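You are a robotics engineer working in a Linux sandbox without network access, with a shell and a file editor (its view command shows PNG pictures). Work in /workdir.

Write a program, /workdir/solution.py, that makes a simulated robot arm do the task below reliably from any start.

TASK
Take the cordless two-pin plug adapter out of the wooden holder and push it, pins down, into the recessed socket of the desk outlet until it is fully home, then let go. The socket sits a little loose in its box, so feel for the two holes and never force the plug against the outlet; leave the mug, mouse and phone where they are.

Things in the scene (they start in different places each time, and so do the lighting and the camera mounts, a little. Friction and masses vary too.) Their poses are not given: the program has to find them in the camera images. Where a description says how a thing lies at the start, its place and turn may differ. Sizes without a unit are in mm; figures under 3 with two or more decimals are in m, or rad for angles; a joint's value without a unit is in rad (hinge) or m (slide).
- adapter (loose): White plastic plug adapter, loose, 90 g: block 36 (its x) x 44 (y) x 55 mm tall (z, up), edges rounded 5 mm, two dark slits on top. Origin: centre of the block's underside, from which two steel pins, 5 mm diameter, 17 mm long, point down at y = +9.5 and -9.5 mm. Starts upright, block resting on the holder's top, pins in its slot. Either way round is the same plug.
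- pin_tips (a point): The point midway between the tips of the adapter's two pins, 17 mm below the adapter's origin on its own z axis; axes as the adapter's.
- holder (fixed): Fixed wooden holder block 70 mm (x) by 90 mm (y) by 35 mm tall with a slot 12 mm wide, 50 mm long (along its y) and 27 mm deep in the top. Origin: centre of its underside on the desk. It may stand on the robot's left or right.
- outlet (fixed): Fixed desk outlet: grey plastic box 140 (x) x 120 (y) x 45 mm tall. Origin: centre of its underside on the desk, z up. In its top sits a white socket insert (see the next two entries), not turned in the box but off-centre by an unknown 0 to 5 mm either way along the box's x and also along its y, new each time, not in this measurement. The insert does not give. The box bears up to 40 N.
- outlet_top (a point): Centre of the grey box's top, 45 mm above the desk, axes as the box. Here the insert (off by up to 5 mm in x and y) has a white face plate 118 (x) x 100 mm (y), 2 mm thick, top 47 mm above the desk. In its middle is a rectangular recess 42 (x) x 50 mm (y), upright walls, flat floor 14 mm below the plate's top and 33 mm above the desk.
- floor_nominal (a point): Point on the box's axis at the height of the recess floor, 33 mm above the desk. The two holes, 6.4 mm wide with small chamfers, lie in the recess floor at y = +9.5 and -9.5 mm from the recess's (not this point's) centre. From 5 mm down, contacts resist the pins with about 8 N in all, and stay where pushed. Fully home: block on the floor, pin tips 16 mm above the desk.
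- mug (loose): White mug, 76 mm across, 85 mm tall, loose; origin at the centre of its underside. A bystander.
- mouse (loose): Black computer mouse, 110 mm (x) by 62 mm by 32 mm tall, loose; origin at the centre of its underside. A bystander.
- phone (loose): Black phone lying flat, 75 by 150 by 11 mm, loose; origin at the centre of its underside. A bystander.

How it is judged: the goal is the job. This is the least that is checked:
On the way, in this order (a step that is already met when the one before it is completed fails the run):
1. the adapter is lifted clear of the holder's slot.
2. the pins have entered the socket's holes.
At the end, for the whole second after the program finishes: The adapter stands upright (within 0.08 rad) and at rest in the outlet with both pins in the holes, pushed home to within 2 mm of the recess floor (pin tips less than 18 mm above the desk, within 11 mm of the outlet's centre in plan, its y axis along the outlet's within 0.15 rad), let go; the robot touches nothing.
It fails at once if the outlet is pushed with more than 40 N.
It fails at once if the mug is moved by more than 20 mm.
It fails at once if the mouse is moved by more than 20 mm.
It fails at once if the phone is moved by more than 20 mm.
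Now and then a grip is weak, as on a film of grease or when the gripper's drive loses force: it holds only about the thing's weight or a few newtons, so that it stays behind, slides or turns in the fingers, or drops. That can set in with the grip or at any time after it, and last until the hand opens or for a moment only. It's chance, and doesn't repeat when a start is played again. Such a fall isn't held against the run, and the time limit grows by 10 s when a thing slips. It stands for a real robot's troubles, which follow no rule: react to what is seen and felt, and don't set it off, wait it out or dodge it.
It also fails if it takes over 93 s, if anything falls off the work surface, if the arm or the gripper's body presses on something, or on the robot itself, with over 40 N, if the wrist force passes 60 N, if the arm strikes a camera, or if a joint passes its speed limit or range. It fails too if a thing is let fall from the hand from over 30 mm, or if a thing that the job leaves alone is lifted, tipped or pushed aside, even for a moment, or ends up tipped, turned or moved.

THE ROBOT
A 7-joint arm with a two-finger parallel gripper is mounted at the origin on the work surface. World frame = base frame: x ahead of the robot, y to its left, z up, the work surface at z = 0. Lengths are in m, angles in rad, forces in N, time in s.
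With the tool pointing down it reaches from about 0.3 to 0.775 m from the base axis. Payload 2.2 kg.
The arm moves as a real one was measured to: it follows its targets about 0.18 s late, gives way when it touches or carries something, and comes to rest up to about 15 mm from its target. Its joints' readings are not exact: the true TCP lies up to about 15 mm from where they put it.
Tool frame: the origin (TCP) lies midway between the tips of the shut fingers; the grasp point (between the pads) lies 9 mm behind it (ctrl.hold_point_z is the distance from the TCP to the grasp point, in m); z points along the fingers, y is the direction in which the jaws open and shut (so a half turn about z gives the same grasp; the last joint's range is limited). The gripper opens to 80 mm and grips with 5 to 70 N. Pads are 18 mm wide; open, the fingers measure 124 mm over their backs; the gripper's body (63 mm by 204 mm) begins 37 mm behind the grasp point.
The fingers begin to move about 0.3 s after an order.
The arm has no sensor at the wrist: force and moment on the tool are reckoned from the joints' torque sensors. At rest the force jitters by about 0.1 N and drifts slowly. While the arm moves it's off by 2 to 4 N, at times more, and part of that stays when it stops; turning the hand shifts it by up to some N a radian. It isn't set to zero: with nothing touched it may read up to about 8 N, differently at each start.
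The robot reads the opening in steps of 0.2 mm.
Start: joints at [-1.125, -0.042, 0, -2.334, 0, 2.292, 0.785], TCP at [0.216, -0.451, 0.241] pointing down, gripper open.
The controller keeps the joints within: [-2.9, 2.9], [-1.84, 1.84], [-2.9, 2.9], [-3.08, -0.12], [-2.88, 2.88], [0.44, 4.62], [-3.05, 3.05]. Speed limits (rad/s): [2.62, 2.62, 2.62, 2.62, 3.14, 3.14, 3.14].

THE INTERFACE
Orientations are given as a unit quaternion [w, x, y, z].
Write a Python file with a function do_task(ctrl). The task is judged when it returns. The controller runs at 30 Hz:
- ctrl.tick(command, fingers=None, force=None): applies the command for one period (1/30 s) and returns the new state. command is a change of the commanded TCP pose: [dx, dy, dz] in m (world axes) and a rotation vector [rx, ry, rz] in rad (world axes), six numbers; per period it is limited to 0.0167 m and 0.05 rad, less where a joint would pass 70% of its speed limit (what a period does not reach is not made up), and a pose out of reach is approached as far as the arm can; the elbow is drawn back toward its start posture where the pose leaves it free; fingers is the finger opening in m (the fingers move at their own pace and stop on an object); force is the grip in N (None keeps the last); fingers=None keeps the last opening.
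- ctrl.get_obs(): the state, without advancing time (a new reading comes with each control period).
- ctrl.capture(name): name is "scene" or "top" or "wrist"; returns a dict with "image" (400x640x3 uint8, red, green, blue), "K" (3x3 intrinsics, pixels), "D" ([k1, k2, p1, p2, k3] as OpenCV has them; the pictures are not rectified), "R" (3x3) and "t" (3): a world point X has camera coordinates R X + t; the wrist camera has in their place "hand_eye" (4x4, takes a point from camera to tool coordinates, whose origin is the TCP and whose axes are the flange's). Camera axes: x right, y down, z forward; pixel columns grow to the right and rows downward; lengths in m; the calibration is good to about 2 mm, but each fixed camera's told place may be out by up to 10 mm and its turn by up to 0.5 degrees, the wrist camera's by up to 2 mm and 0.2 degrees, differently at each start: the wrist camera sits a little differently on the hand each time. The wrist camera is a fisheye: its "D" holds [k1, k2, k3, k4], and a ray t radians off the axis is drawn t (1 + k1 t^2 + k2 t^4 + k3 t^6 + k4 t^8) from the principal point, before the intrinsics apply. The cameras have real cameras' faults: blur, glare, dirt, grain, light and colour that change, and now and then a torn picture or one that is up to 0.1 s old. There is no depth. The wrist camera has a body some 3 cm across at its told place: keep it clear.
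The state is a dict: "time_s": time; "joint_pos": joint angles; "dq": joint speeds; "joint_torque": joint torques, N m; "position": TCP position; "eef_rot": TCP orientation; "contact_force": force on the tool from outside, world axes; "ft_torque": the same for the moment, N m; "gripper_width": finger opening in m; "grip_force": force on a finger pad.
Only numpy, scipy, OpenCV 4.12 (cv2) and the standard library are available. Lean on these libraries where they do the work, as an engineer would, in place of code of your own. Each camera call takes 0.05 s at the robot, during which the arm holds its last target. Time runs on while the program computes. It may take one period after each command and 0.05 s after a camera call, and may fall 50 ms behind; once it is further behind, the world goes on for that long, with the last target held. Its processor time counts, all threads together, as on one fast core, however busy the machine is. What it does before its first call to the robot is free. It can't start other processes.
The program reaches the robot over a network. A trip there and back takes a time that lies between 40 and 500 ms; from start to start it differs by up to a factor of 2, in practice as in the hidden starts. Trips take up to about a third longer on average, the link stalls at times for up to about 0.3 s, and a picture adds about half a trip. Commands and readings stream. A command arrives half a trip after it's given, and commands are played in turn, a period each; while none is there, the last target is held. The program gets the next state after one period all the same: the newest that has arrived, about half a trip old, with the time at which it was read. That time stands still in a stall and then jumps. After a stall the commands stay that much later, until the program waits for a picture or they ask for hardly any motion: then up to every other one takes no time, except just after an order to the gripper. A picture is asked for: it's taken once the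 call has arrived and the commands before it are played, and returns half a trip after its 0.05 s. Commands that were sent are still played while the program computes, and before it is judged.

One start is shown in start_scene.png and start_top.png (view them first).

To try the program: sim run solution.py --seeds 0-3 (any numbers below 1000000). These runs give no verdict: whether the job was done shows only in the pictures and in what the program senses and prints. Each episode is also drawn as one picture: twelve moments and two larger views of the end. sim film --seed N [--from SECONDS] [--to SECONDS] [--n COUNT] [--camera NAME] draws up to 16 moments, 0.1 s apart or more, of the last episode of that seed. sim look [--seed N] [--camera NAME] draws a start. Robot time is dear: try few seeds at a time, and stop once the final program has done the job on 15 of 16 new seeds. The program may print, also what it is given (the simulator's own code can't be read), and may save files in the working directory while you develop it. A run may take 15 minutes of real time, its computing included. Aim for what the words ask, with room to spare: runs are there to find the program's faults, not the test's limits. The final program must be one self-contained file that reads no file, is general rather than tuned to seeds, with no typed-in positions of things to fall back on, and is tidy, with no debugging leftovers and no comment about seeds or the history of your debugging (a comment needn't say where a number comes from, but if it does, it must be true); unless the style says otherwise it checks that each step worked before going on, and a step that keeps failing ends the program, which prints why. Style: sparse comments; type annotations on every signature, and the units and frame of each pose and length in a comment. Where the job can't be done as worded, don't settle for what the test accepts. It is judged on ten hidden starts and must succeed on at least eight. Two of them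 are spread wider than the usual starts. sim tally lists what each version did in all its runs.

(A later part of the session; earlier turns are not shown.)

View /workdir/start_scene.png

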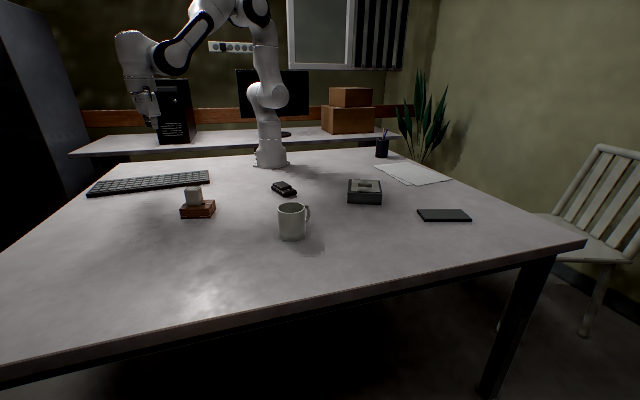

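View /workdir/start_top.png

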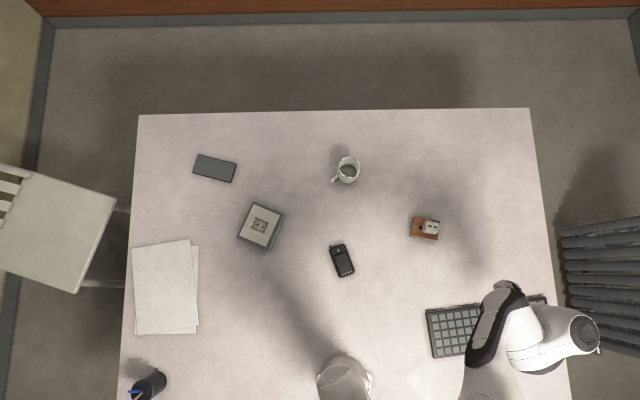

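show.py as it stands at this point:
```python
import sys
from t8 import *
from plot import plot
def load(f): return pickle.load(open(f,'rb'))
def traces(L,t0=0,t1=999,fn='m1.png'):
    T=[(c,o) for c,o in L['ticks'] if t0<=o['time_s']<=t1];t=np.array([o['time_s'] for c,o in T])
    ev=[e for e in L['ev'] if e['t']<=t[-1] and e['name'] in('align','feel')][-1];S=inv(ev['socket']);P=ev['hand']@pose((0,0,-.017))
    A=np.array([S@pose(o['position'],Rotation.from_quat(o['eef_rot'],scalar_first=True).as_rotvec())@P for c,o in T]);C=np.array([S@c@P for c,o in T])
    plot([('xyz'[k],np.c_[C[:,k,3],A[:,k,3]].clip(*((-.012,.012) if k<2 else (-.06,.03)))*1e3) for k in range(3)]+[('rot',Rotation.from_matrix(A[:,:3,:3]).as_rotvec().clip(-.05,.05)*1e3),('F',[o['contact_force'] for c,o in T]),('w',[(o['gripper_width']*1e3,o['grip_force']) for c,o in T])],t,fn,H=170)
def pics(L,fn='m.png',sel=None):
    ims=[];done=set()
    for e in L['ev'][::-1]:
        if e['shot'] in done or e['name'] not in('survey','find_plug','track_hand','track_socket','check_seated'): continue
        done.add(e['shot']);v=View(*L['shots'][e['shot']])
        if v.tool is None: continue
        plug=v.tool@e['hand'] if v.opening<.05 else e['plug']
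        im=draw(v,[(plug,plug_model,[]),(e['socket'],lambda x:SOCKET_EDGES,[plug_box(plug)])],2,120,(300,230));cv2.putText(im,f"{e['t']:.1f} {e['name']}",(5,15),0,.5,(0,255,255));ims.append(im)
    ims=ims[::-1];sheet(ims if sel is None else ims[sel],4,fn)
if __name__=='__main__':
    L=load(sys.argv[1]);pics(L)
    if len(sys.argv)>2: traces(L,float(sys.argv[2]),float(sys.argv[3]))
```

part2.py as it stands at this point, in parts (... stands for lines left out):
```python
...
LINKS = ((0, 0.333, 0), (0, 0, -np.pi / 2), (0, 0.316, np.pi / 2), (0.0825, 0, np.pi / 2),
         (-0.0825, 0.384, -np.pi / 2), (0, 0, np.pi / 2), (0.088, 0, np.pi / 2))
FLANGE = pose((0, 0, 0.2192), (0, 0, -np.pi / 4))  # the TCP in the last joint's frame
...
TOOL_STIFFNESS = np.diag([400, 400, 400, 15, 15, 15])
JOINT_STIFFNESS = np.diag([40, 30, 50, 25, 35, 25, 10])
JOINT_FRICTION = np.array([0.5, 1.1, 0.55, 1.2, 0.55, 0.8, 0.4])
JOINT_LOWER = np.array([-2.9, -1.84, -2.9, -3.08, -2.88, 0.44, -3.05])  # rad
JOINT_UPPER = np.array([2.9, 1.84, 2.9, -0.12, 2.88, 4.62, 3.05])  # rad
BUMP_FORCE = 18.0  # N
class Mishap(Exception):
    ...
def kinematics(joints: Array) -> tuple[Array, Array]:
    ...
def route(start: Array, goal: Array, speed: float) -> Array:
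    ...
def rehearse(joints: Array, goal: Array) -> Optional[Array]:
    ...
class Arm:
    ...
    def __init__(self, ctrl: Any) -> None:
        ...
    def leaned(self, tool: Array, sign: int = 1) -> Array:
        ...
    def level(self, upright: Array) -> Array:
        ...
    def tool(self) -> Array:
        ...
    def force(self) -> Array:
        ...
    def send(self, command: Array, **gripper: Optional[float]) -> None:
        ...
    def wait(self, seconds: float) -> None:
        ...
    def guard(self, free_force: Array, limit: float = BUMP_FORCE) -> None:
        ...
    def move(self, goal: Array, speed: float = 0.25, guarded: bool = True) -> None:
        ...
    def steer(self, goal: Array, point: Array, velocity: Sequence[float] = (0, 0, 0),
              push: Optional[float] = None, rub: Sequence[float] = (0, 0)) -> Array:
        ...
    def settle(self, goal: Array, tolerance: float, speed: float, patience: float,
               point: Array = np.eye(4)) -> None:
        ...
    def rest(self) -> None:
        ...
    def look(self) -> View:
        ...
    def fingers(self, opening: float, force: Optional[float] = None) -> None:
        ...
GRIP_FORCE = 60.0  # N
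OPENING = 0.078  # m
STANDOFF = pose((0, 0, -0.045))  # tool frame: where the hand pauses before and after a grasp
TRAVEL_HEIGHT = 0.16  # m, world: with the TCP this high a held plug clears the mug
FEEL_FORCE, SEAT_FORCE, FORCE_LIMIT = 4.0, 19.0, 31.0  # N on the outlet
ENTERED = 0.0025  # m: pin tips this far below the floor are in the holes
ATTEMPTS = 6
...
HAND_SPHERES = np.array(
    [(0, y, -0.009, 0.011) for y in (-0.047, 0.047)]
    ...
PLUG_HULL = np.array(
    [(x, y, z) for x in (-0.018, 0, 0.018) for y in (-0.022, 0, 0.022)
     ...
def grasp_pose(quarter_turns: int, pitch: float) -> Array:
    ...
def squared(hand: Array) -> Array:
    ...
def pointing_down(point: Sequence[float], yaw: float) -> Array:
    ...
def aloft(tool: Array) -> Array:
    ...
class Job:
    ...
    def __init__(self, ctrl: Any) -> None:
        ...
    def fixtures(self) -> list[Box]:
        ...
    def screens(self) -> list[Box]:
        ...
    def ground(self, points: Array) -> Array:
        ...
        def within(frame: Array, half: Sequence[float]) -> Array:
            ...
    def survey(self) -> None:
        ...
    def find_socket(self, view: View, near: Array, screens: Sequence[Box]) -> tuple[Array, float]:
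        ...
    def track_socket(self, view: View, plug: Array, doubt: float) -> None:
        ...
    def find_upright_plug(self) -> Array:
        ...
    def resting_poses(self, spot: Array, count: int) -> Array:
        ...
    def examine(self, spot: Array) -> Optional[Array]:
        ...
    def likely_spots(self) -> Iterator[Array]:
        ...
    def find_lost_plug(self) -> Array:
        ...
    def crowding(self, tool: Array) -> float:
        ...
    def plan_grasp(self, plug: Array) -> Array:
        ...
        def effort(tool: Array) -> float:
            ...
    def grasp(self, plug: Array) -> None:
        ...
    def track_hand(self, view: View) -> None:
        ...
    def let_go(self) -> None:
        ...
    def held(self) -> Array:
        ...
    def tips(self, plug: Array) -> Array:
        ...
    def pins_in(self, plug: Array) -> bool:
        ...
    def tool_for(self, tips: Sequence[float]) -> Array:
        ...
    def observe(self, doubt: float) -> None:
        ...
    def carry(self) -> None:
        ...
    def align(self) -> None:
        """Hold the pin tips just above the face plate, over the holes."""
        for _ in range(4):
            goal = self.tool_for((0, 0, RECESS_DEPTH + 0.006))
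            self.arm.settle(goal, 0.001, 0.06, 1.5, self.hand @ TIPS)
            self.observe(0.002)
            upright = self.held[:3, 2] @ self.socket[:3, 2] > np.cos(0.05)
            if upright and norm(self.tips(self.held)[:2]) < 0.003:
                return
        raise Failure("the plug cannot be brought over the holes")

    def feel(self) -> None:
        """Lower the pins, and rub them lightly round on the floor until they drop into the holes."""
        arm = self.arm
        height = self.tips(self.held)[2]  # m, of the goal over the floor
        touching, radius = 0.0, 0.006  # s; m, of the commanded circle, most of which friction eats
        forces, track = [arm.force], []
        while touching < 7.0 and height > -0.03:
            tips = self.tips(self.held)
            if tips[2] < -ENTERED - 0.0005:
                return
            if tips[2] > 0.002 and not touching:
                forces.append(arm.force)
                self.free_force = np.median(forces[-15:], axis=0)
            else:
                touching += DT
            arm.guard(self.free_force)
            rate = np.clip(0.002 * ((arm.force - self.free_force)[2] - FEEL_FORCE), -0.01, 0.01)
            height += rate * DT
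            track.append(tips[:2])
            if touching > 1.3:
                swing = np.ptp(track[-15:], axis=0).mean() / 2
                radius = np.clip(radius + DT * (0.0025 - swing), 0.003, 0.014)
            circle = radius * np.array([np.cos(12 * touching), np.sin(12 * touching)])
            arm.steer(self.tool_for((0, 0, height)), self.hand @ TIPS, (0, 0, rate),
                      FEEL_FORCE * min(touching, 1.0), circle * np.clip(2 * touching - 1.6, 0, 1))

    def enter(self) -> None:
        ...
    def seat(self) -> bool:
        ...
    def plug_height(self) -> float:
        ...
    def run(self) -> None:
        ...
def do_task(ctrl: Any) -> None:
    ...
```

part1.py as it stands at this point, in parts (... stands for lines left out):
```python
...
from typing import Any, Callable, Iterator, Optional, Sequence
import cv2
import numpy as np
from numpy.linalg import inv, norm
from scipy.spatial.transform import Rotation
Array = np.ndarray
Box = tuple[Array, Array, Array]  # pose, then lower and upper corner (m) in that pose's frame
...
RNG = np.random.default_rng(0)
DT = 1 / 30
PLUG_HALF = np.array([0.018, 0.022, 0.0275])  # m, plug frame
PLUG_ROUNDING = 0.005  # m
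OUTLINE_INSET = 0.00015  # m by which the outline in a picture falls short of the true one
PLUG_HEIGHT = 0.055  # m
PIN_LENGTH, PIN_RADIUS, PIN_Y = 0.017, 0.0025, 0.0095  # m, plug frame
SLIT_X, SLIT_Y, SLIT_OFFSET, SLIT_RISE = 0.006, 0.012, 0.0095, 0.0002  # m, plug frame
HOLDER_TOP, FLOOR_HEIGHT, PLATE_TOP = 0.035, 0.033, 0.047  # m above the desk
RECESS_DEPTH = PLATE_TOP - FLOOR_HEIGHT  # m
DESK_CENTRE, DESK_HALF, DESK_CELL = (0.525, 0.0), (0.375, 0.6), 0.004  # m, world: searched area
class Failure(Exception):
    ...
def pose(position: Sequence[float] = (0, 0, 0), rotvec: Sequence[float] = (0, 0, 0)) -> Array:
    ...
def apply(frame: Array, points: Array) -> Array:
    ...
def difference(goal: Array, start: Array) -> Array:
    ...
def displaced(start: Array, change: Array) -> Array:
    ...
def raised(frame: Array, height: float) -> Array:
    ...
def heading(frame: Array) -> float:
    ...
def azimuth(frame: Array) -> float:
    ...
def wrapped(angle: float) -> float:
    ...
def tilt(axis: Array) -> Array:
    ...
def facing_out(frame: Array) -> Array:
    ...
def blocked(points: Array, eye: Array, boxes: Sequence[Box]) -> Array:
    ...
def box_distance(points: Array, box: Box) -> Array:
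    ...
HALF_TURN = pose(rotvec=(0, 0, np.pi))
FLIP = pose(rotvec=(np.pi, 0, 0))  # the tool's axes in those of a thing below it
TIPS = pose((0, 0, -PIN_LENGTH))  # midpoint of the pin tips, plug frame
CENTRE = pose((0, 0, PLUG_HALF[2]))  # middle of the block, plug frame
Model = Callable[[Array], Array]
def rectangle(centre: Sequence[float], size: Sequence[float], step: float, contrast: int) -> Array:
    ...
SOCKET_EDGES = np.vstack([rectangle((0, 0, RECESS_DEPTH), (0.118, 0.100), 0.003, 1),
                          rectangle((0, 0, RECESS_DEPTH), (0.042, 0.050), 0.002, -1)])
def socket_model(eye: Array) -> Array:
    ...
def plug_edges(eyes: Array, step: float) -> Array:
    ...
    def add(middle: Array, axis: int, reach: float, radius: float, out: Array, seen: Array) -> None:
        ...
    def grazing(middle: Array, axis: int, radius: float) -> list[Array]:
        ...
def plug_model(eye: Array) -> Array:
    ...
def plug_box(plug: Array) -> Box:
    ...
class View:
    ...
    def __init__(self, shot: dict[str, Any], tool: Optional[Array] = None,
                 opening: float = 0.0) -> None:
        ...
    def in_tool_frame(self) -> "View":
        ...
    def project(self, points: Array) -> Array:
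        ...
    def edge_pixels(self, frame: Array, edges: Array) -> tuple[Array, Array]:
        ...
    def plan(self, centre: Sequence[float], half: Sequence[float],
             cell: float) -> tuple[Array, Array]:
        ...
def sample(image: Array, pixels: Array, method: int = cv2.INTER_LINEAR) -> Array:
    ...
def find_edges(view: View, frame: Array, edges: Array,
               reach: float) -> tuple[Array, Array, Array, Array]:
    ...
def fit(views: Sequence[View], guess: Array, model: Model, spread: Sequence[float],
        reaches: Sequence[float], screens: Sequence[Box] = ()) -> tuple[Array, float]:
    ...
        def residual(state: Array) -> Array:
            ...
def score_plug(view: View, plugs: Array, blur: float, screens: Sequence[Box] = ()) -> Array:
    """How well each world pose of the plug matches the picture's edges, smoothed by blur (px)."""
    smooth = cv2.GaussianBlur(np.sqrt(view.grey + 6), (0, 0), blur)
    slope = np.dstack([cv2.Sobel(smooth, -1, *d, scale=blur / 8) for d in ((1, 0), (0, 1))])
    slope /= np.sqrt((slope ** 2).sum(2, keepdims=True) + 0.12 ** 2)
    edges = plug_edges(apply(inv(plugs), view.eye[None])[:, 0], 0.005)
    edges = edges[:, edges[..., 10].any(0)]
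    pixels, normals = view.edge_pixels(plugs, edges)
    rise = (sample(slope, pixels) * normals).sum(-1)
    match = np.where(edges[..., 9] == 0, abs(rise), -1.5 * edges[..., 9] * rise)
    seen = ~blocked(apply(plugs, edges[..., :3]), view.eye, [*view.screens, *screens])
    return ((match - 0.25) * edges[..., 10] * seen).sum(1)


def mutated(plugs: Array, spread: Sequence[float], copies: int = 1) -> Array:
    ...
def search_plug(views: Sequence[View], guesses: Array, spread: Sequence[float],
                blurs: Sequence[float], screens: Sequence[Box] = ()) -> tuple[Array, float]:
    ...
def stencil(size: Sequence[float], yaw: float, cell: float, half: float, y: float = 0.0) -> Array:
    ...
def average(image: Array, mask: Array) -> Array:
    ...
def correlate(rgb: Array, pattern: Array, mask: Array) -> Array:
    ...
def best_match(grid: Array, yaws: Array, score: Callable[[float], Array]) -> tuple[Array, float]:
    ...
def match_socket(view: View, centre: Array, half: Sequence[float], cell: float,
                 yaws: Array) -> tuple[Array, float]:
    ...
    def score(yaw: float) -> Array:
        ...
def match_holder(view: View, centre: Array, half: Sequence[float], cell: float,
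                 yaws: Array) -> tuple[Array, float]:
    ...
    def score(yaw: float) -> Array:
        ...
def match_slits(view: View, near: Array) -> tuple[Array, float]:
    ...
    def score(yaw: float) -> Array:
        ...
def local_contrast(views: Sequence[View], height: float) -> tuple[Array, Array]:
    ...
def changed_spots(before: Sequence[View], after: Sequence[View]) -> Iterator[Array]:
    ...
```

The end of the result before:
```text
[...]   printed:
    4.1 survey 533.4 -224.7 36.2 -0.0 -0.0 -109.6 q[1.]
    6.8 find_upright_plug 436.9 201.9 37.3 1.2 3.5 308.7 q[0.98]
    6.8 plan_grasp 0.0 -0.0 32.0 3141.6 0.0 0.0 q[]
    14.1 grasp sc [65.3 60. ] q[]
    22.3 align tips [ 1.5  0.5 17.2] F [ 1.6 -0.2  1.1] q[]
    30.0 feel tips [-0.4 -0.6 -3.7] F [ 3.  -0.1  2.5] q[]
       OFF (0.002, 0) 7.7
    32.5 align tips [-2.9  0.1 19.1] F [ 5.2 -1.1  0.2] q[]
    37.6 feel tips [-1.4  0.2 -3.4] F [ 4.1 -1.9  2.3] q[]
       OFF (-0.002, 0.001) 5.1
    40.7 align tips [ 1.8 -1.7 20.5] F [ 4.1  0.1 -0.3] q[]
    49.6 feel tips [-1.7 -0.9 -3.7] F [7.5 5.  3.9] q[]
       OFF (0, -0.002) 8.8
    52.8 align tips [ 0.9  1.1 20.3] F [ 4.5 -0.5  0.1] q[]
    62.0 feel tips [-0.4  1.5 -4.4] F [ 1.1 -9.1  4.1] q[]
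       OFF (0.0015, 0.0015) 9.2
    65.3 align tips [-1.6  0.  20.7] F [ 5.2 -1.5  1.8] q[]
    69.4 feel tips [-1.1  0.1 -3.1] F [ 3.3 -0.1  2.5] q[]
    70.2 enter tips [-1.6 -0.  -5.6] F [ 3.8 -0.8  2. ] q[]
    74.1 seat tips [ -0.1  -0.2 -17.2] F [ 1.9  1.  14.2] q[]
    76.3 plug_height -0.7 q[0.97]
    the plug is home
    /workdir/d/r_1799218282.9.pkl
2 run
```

```bash
cd /workdir; sed -i "s/'survey','find_plug','track_hand','track_socket','check_seated'/'survey','find_upright_plug','examine','track_hand','track_socket'/" show.py; python3 -c "
from show import *
traces(load('d/r_1799218313.5.pkl'),22,42,'m1.png');traces(load('d/r_1799218282.9.pkl'),38,77,'m2.png')"
```

View /workdir/m1.png

View /workdir/m2.png

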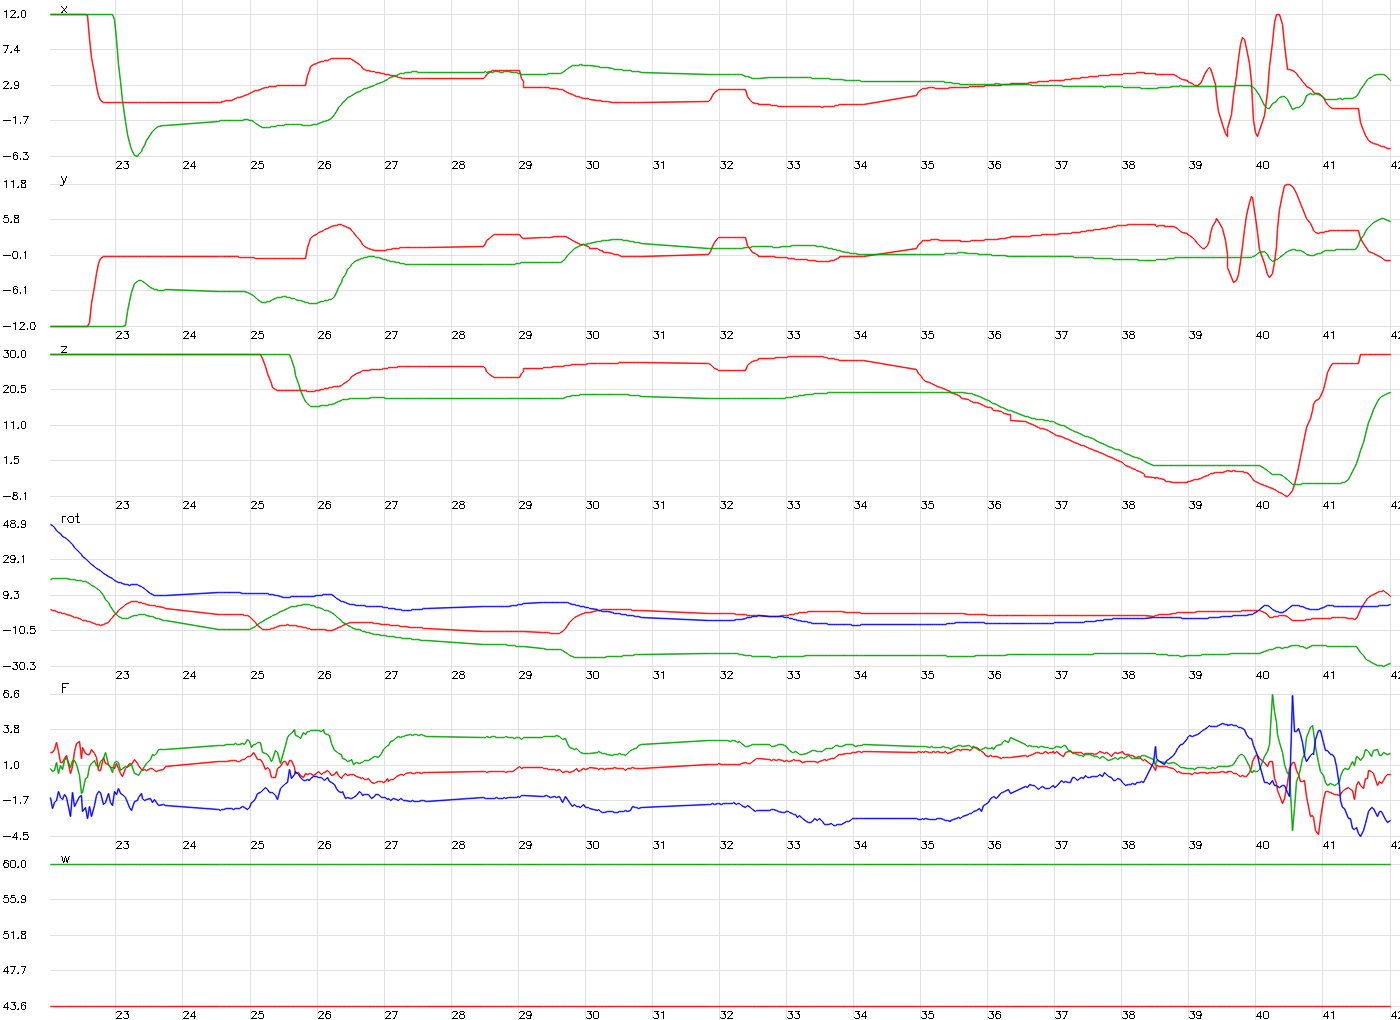

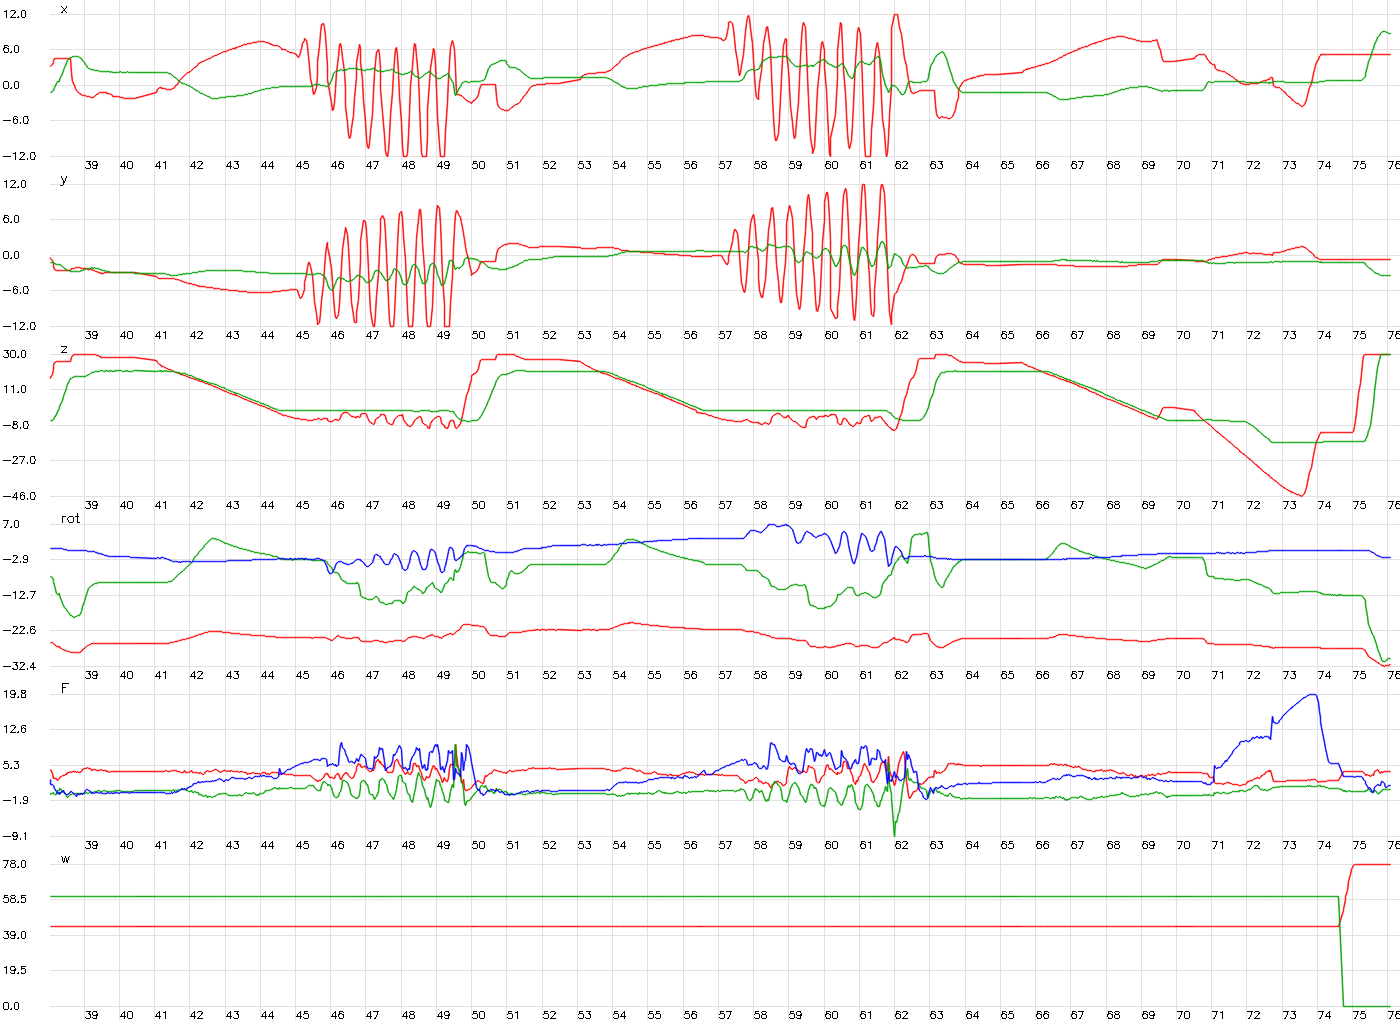

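```bash
cd /workdir; sed -i 's/if upright and norm(self.tips(self.held)\[:2\]) < 0.003/if upright and norm(self.tips(self.held)[:2]) < 0.004/; s/while touching < 7.0/while touching < 8.0/' part2.py
cat > extra3.py <<'E'
# dev only: lose the plug once, a random time into the carry
import random as _r
_carry=Job.carry;DROP=dict(n=None,done=False)
def carry(s):
    if DROP['n'] is None: DROP['n']=_r.SystemRandom().randint(*WINDOW);print('   drop at tick',DROP['n'])
    _carry(s)
Job.carry=carry
_s2=Arm.send
def send2(s,c,**k):
    if DROP['n'] is not None:
        DROP['n']-=1
        if DROP['n']==0: k=dict(fingers=.052)
        if DROP['n']==-8: k=dict(fingers=0.)
    _s2(s,c,**k)
Arm.send=send2
E
(cat part1.py part2.py devtail.py; echo 'WINDOW=(45,85)'; cat extra3.py) > dev.py; sim run dev.py --seeds 20-23 | grep -v -e drawn
```

```text
seed 20: ran (54.03 s, 5.67 s of it while the program computed)
  peaks (forces smoothed over 0.04 s; joint_speed as a share of its limit): {'wrist_N': 16.95, 'joint_speed': 0.29}
  printed:
    6.2 survey 566.4 233.8 36.5 0.0 0.0 506.2 q[1.]
    9.4 find_upright_plug 497.1 -306.1 38.4 5.7 -0.9 45.6 q[0.64]
    9.4 plan_grasp 0.0 -0.0 32.0 3141.6 0.0 0.0 q[]
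    16.5 track_hand n1 -1.4 -0.5 -32.0 2.6 0.2 2.2 q[0.61 0.55 0.63]
    16.5 grasp sc [49.7 40.2] q[]
       drop at tick 84
    20.6 observe RAISED the plug slipped out of the fingers
    20.6 carry RAISED the plug slipped out of the fingers
    the plug slipped out of the fingers
    26.0 examine 540.7 235.3 49.2 35.9 -81.5 524.9 spot [0.561 0.234 0.153] sc [21.8 37.1] q[]
    26.0 plan_grasp 0.0 -0.0 32.0 3141.6 0.0 0.0 q[]
    35.5 track_hand n1 1.0 -0.5 -30.3 0.9 -9.3 -0.0 q[0.6  0.6  0.61]
    35.5 grasp sc [52.1 57. ] q[]
    38.2 track_hand n2 2.9 -0.6 -30.3 -0.3 -44.4 0.8 q[0.6  0.74 0.79]
    42.0 track_hand n3 3.0 -0.6 -30.5 -0.6 -52.0 0.1 q[0.74 0.72 0.75]
    42.0 align tips [ 1.7  0.4 17.7] F [-1.  -4.6  0.2] q[]
    45.5 feel tips [-0.8  0.1 -3.1] F [-0.4 -6.   2.8] q[]
    46.3 track_hand n3 3.1 -0.6 -30.5 -0.8 -54.9 -0.0 q[0.69 0.68 0.74]
    46.3 enter tips [-1.3 -0.  -5. ] F [ 0.3 -5.8  2.8] q[]
    50.1 seat tips [ -1.    0.  -17.2] F [-3.6 -7.5 16.5] q[]
    52.5 plug_height -0.5 q[0.89]
    the plug is home
    /workdir/d/r_1799218570.4.pkl
seed 21: ran (51.23 s, 11.65 s of it while the program computed)
  peaks (forces smoothed over 0.04 s; joint_speed as a share of its limit): {'wrist_N': 4.31, 'joint_speed': 0.34}
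  printed:
    4.0 survey 559.6 -185.3 36.0 -0.0 0.0 -367.8 q[0.96]
    6.8 find_upright_plug 490.8 256.1 38.1 2.4 -1.7 -389.6 q[0.65]
    6.8 plan_grasp 0.0 -0.0 32.0 3141.6 0.0 0.0 q[]
    14.1 track_hand n1 5.2 0.2 -30.4 0.1 -186.2 -0.1 q[0.22 0.29 0.29]
    14.1 grasp sc [51.7 12.7] q[]
       drop at tick 55
    17.1 observe RAISED the plug slipped out of the fingers
    17.1 carry RAISED the plug slipped out of the fingers
    the plug slipped out of the fingers
    27.2 examine  spot [ 0.596 -0.061  0.033] sc [18.7 16.4] q[]
    33.4 examine  spot [ 0.656 -0.053  0.033] sc [12.   9.8] q[]
    40.1 examine  spot [0.491 0.256 0.038] sc [25.7 23.8] q[]
    47.2 examine  spot [ 0.56  -0.185  0.036] sc [17.9 16. ] q[]
    47.2 find_lost_plug RAISED the plug cannot be found
    stopped: the plug cannot be found
    /workdir/d/r_1799218572.7.pkl
seed 22: ran (4.67 s, 0.61 s of it while the program computed)
  peaks (forces smoothed over 0.04 s; joint_speed as a share of its limit): {'wrist_N': 0.07, 'joint_speed': 0.0}
  printed:
    0.0 survey RAISED the outlet or the holder is not in the overhead picture
    stopped: the outlet or the holder is not in the overhead picture
    /workdir/d/r_1799218388.4.pkl
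seed 23: ran (30.62 s, 3.92 s of it while the program computed)
  peaks (forces smoothed over 0.04 s; joint_speed as a share of its limit): {'wrist_N': 1.71, 'joint_speed': 0.29}
  printed:
    3.6 survey 546.7 -240.3 37.1 0.0 -0.0 -263.8 q[1.]
    6.6 find_upright_plug 663.8 237.5 40.0 -7.8 -0.2 -371.7 q[0.99]
    6.6 plan_grasp 0.0 -0.0 32.0 3141.6 0.0 0.0 q[]
    13.6 track_hand n1 -1.4 -0.7 -32.1 0.7 8.7 -0.4 q[0.89 0.93 0.96]
    13.6 grasp sc [66.  65.9] q[]
       drop at tick 58
    16.8 carry RAISED the plug slipped out of the fingers
    the plug slipped out of the fingers
    26.5 examine 587.9 -129.7 37.4 1240.7 434.4 -1242.6 spot [ 0.567 -0.164  0.034] sc [26.5 29.8] q[]
    26.5 plan_grasp RAISED the plug lies where no clear grasp can bring it to the socket
    26.5 grasp RAISED the plug lies where no clear grasp can bring it to the socket
    stopped: the plug lies where no clear grasp can bring it to the socket
    /workdir/d/r_1799218473.5.pkl
4 run
```

```bash
cd /workdir; cat > t11.py <<'E'
from show import *
L=load('d/r_1799218388.4.pkl');v=View(*L['shots'][2]);a=np.array(DESK_CENTRE),DESK_HALF,DESK_CELL,np.arange(24)*np.pi/24
print([(fmt(T),q) for T,q in (match_socket(v,*a),match_holder(v,*a))])
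ims=[v.rgb[...,::-1].astype('u1')]
L=load('d/r_1799218572.7.pkl');g=lambda s:((s[0]['image'][...,::-1]/255)**.6*255).astype('u1')
tops=[s for s in L['shots'] if s[1] is None];W=[s for s in L['shots'] if s[1] is not None]
ims+=[tops[-1][0]['image'][...,::-1]]+[g(s) for s in W[1:6]]
L=load('d/r_1799218473.5.pkl');ims+=[g(s) for s in L['shots'][-2:]]
sheet(ims,3)
E
python3 t11.py
```

View /workdir/m.png

```text
[(array([606. , 216. ,  33. ,   0. ,   0. , 392.7]), 0.85794597864151), (array([ 510. , -248. ,   35. ,    0. ,    0. ,  130.9]), 0.058952294290065765)]
```

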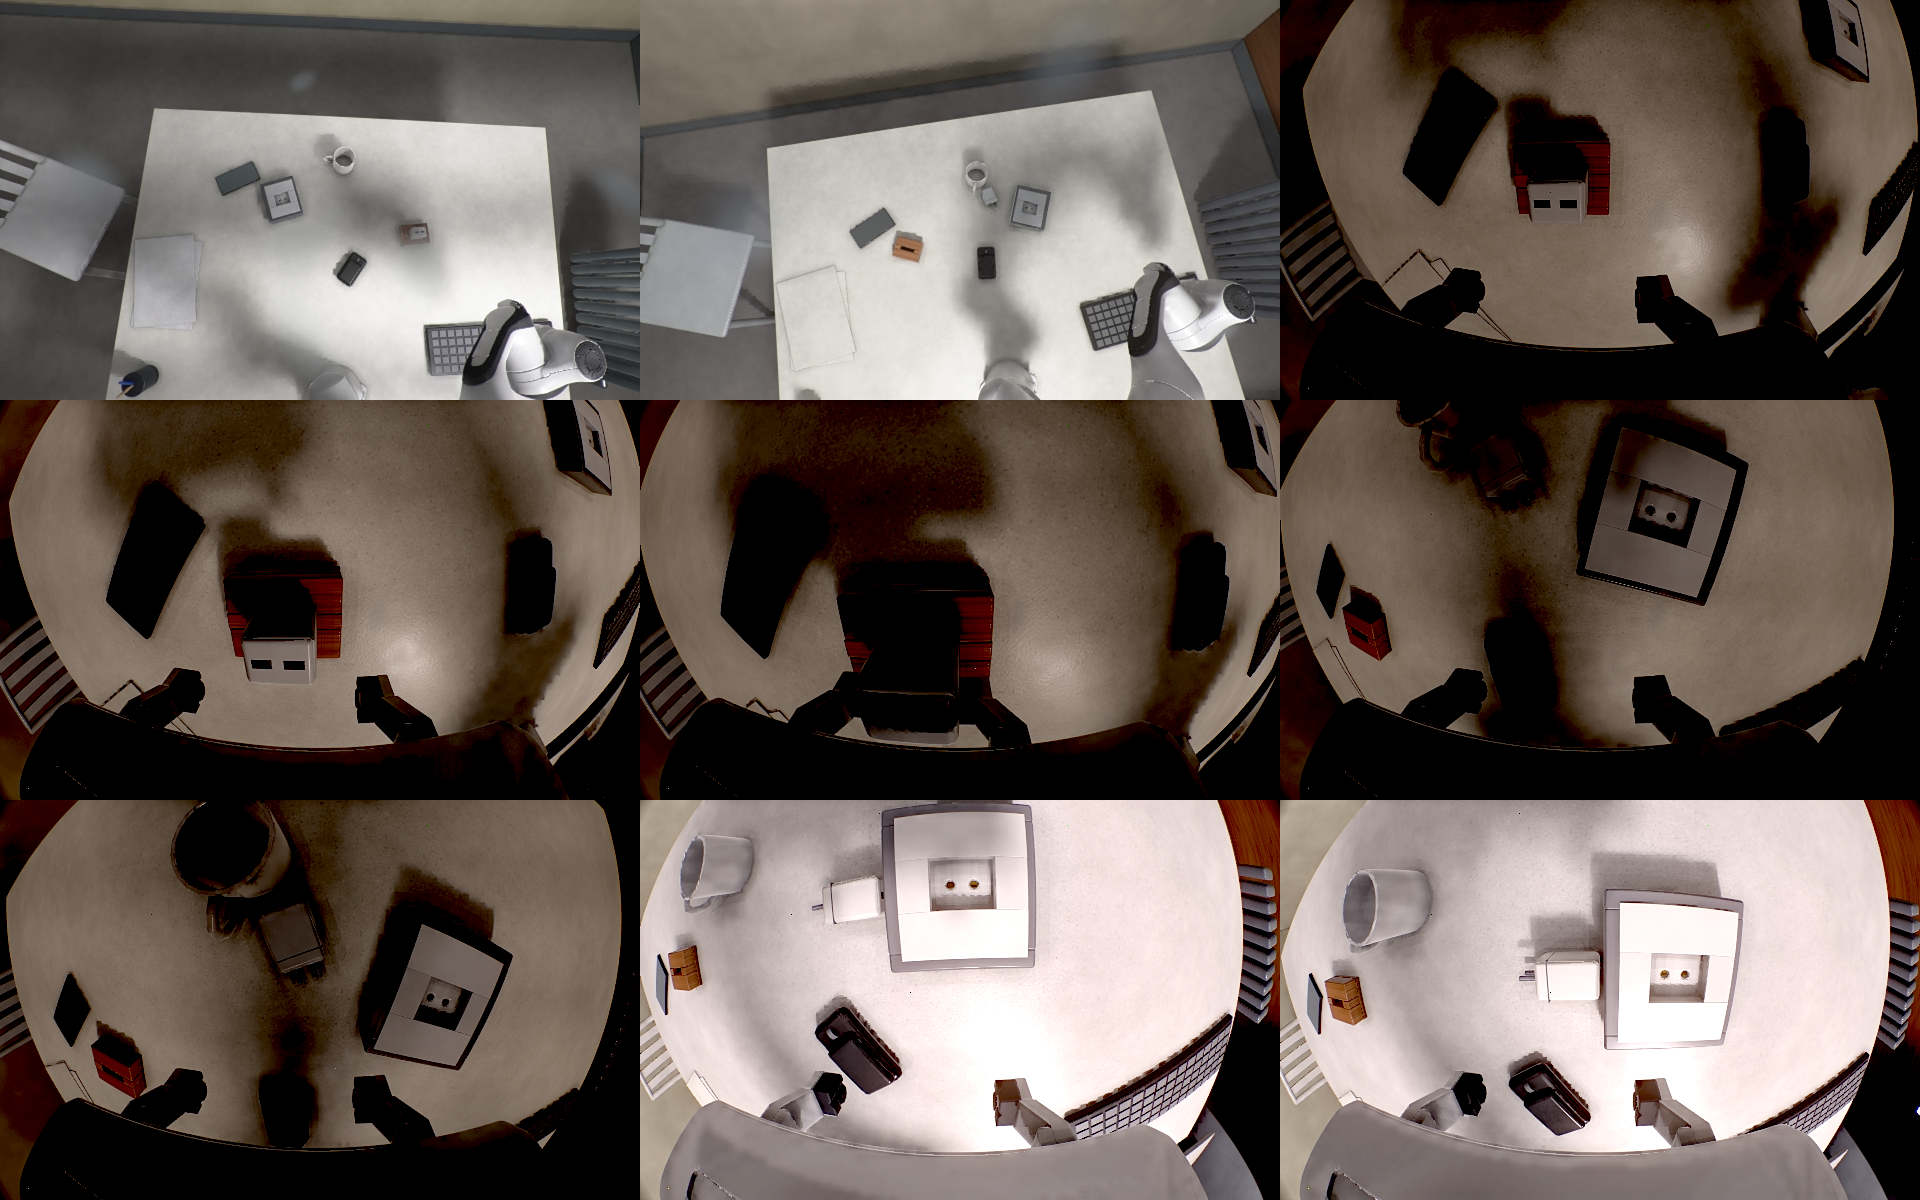

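```bash
cd /workdir; python3 - <<'E'
s=open('part1.py').read()
def rep(a,b):
    global s
    assert s.count(a)==1,a
    s=s.replace(a,b)
rep('''    smooth = cv2.GaussianBlur(np.sqrt(view.grey + 6), (0, 0), blur)
    slope = np.dstack([cv2.Sobel(smooth, -1, *d, scale=blur / 8) for d in ((1, 0), (0, 1))])
    slope /= np.sqrt((slope ** 2).sum(2, keepdims=True) + 0.12 ** 2)
''','''    smooth = cv2.GaussianBlur(np.sqrt(view.grey + 3), (0, 0), blur)
    slope = np.dstack([cv2.Sobel(smooth, -1, *d, scale=blur / 8) for d in ((1, 0), (0, 1))])
    size = cv2.magnitude(slope[..., 0], slope[..., 1])
    slope /= cv2.magnitude(size, C0 + C1*cv2.GaussianBlur(size, (0, 0), 5))[..., None]
''')
rep('''    match = np.where(edges[..., 9] == 0, abs(rise), -1.5 * edges[..., 9] * rise)
''','''    match = np.where(edges[..., 9] == 0, abs(rise), -1.5 * edges[..., 9] * rise) * abs(rise)**PW
''')
rep("((match - 0.25) *","((match - B0) *")
s+='\nC0,C1,PW,B0=.03,.8,1,.2\n'
open('part1.py','w').write(s)
E
cat > t12.py <<'E'
exec(open('show.py').read().split("if __name__")[0]);exec(open('part1.py').read()+open('part2.py').read())
from multiprocessing import Pool
import sys
cases=[]
for f in sorted(glob.glob('d/r_*.pkl')):
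    L=load(f)
    for e in L['ev']:
        if e['name']=='examine': cases.append((e,[L['shots'][e['shot']-k] for k in (1,0)]))
SC=[];_sp=search_plug
def search_plug(*a,**k):
    r=_sp(*a,**k);SC.append(r);return r
def one(a):
    i,par=a;globals().update(zip(('C0','C1','PW','B0'),par))
    e,sh=cases[i];views=[View(*s) for s in sh];it=iter(views)
    j=Job.__new__(Job);j.socket,j.holder=e['socket'],e['holder'];j.arm=type('A',(),dict(move=lambda *a,**k:0,look=lambda s:next(it)))()
    t=time.process_time();j.examine(e['arg']);P,sc=SC[-1];q=fit(views,P,plug_model,[.001]*3+[.01]*3,(2,),j.screens())[1]
    im=draw(views[1],[(P,plug_model,j.screens())],3,50);cv2.putText(im,f'{i} {sc:.1f} q{q:.2f} {time.process_time()-t:.1f}s',(5,15),0,.5,(0,255,255));return im
with Pool(4) as P: ims=P.map(one,[(i,p) for p in eval(sys.argv[1]) for i in range(len(cases))])
sheet(ims,6)
E
OMP_NUM_THREADS=1 python3 t12.py "[(.12,0,0,.25),(.03,.8,0,.3),(.03,.8,1,.2),(.03,.4,1,.25)]"
```

View /workdir/m.png

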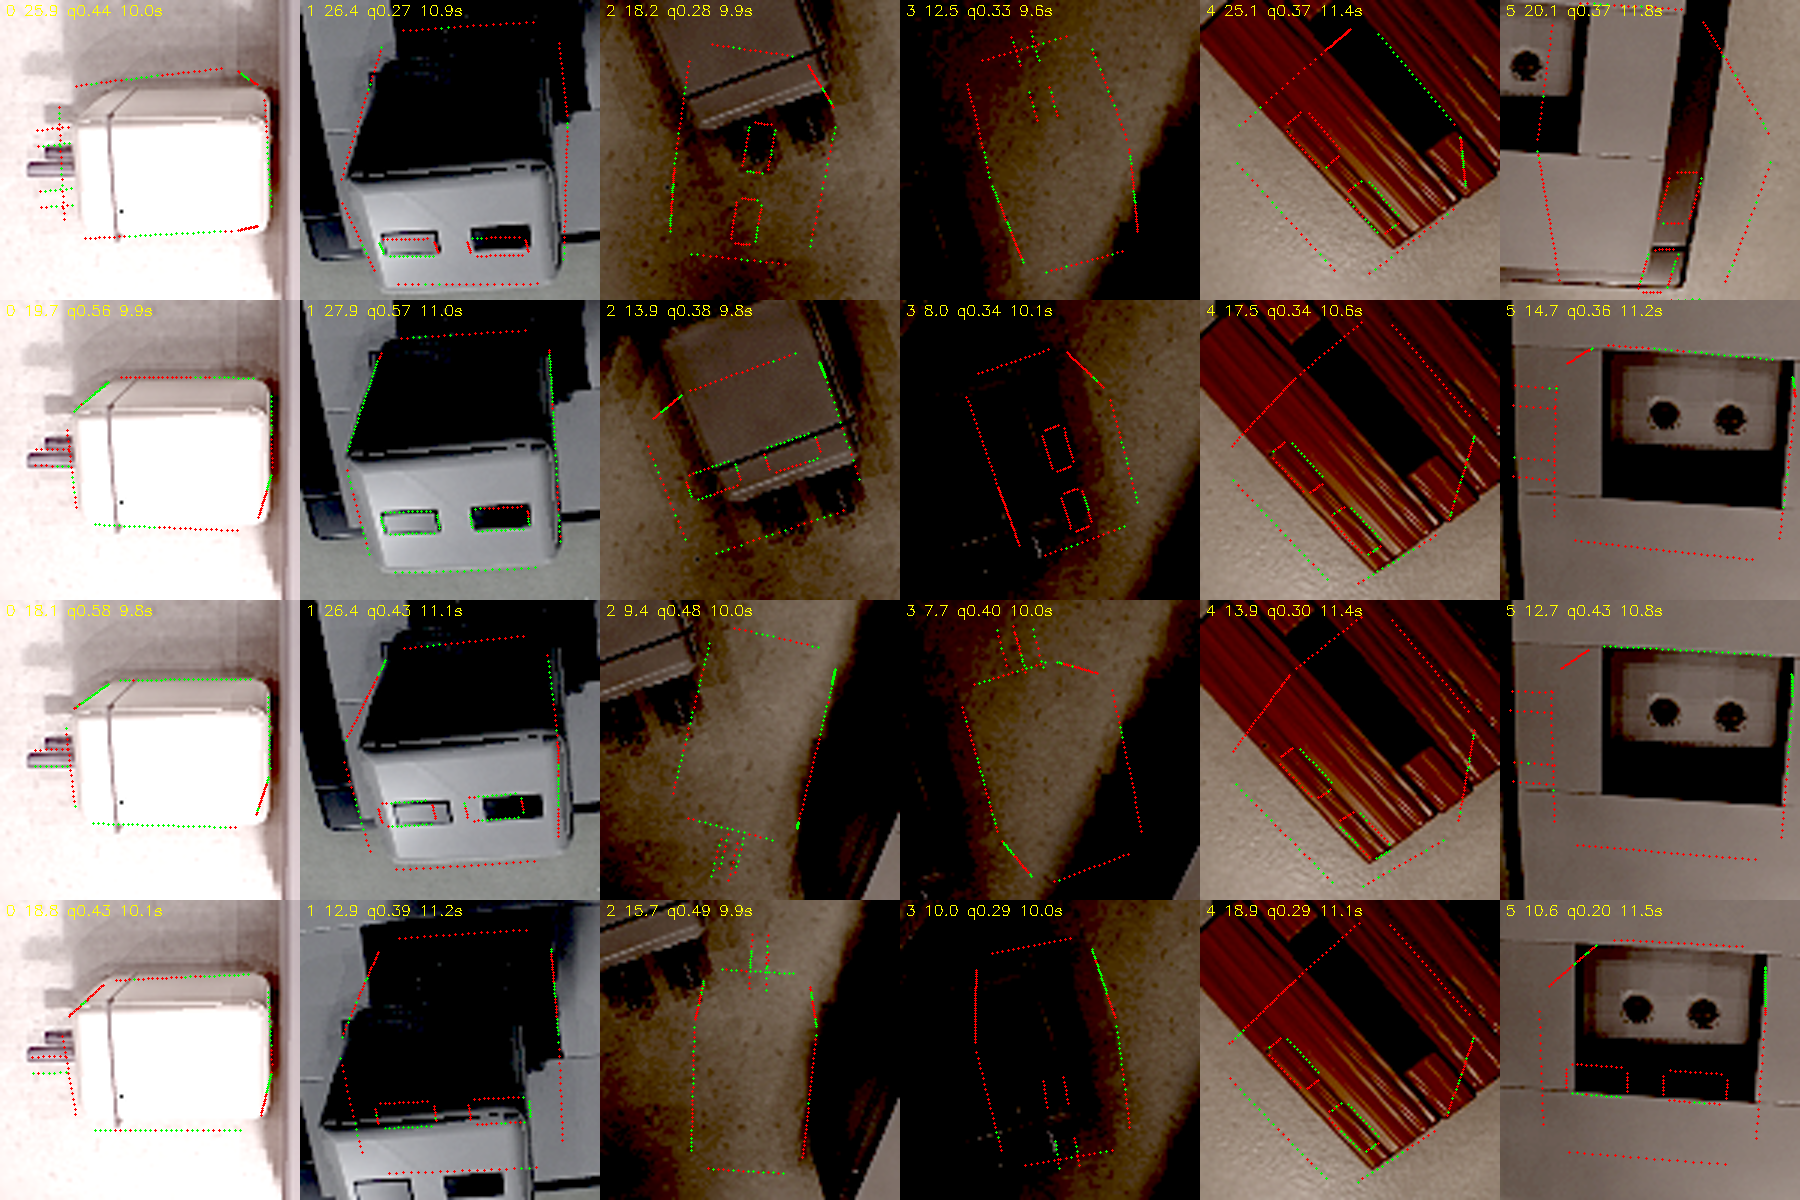

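```bash
cd /workdir; cat > t13.py <<'E'
exec(open('show.py').read().split("if __name__")[0]);exec(open('part1.py').read()+open('part2.py').read())
ims=[]
for f in ('d/r_1799218572.7.pkl','d/r_1799218473.5.pkl'):
    L=load(f);T=[View(*s) for s in L['shots'] if s[1] is None]
    (old,grid),(new,_)=local_contrast(T[:3],.03),local_contrast(T[-3:],.03)
    ch=cv2.GaussianBlur(new-old,(0,0),.7)-cv2.GaussianBlur(new-old,(0,0),6)
    cl=cv2.morphologyEx(old,cv2.MORPH_GRADIENT,np.ones((3,3),np.uint8));en=cv2.GaussianBlur(abs(ch)/(1+3*cl),(0,0),3.5)
    for x in (new*200+128,(new-old)*400+128,en/en.max()*255): ims.append(cv2.resize(x.clip(0,255).astype('u1')[::-1,::-1],None,fx=2,fy=2))
    print([e['err'] for e in L['ev']][-1])
sheet(ims,3)
E
python3 t13.py
```

View /workdir/m.png

```text
[-0.01 -0.02  0.  ]
[ 0. -0.  0.]
```

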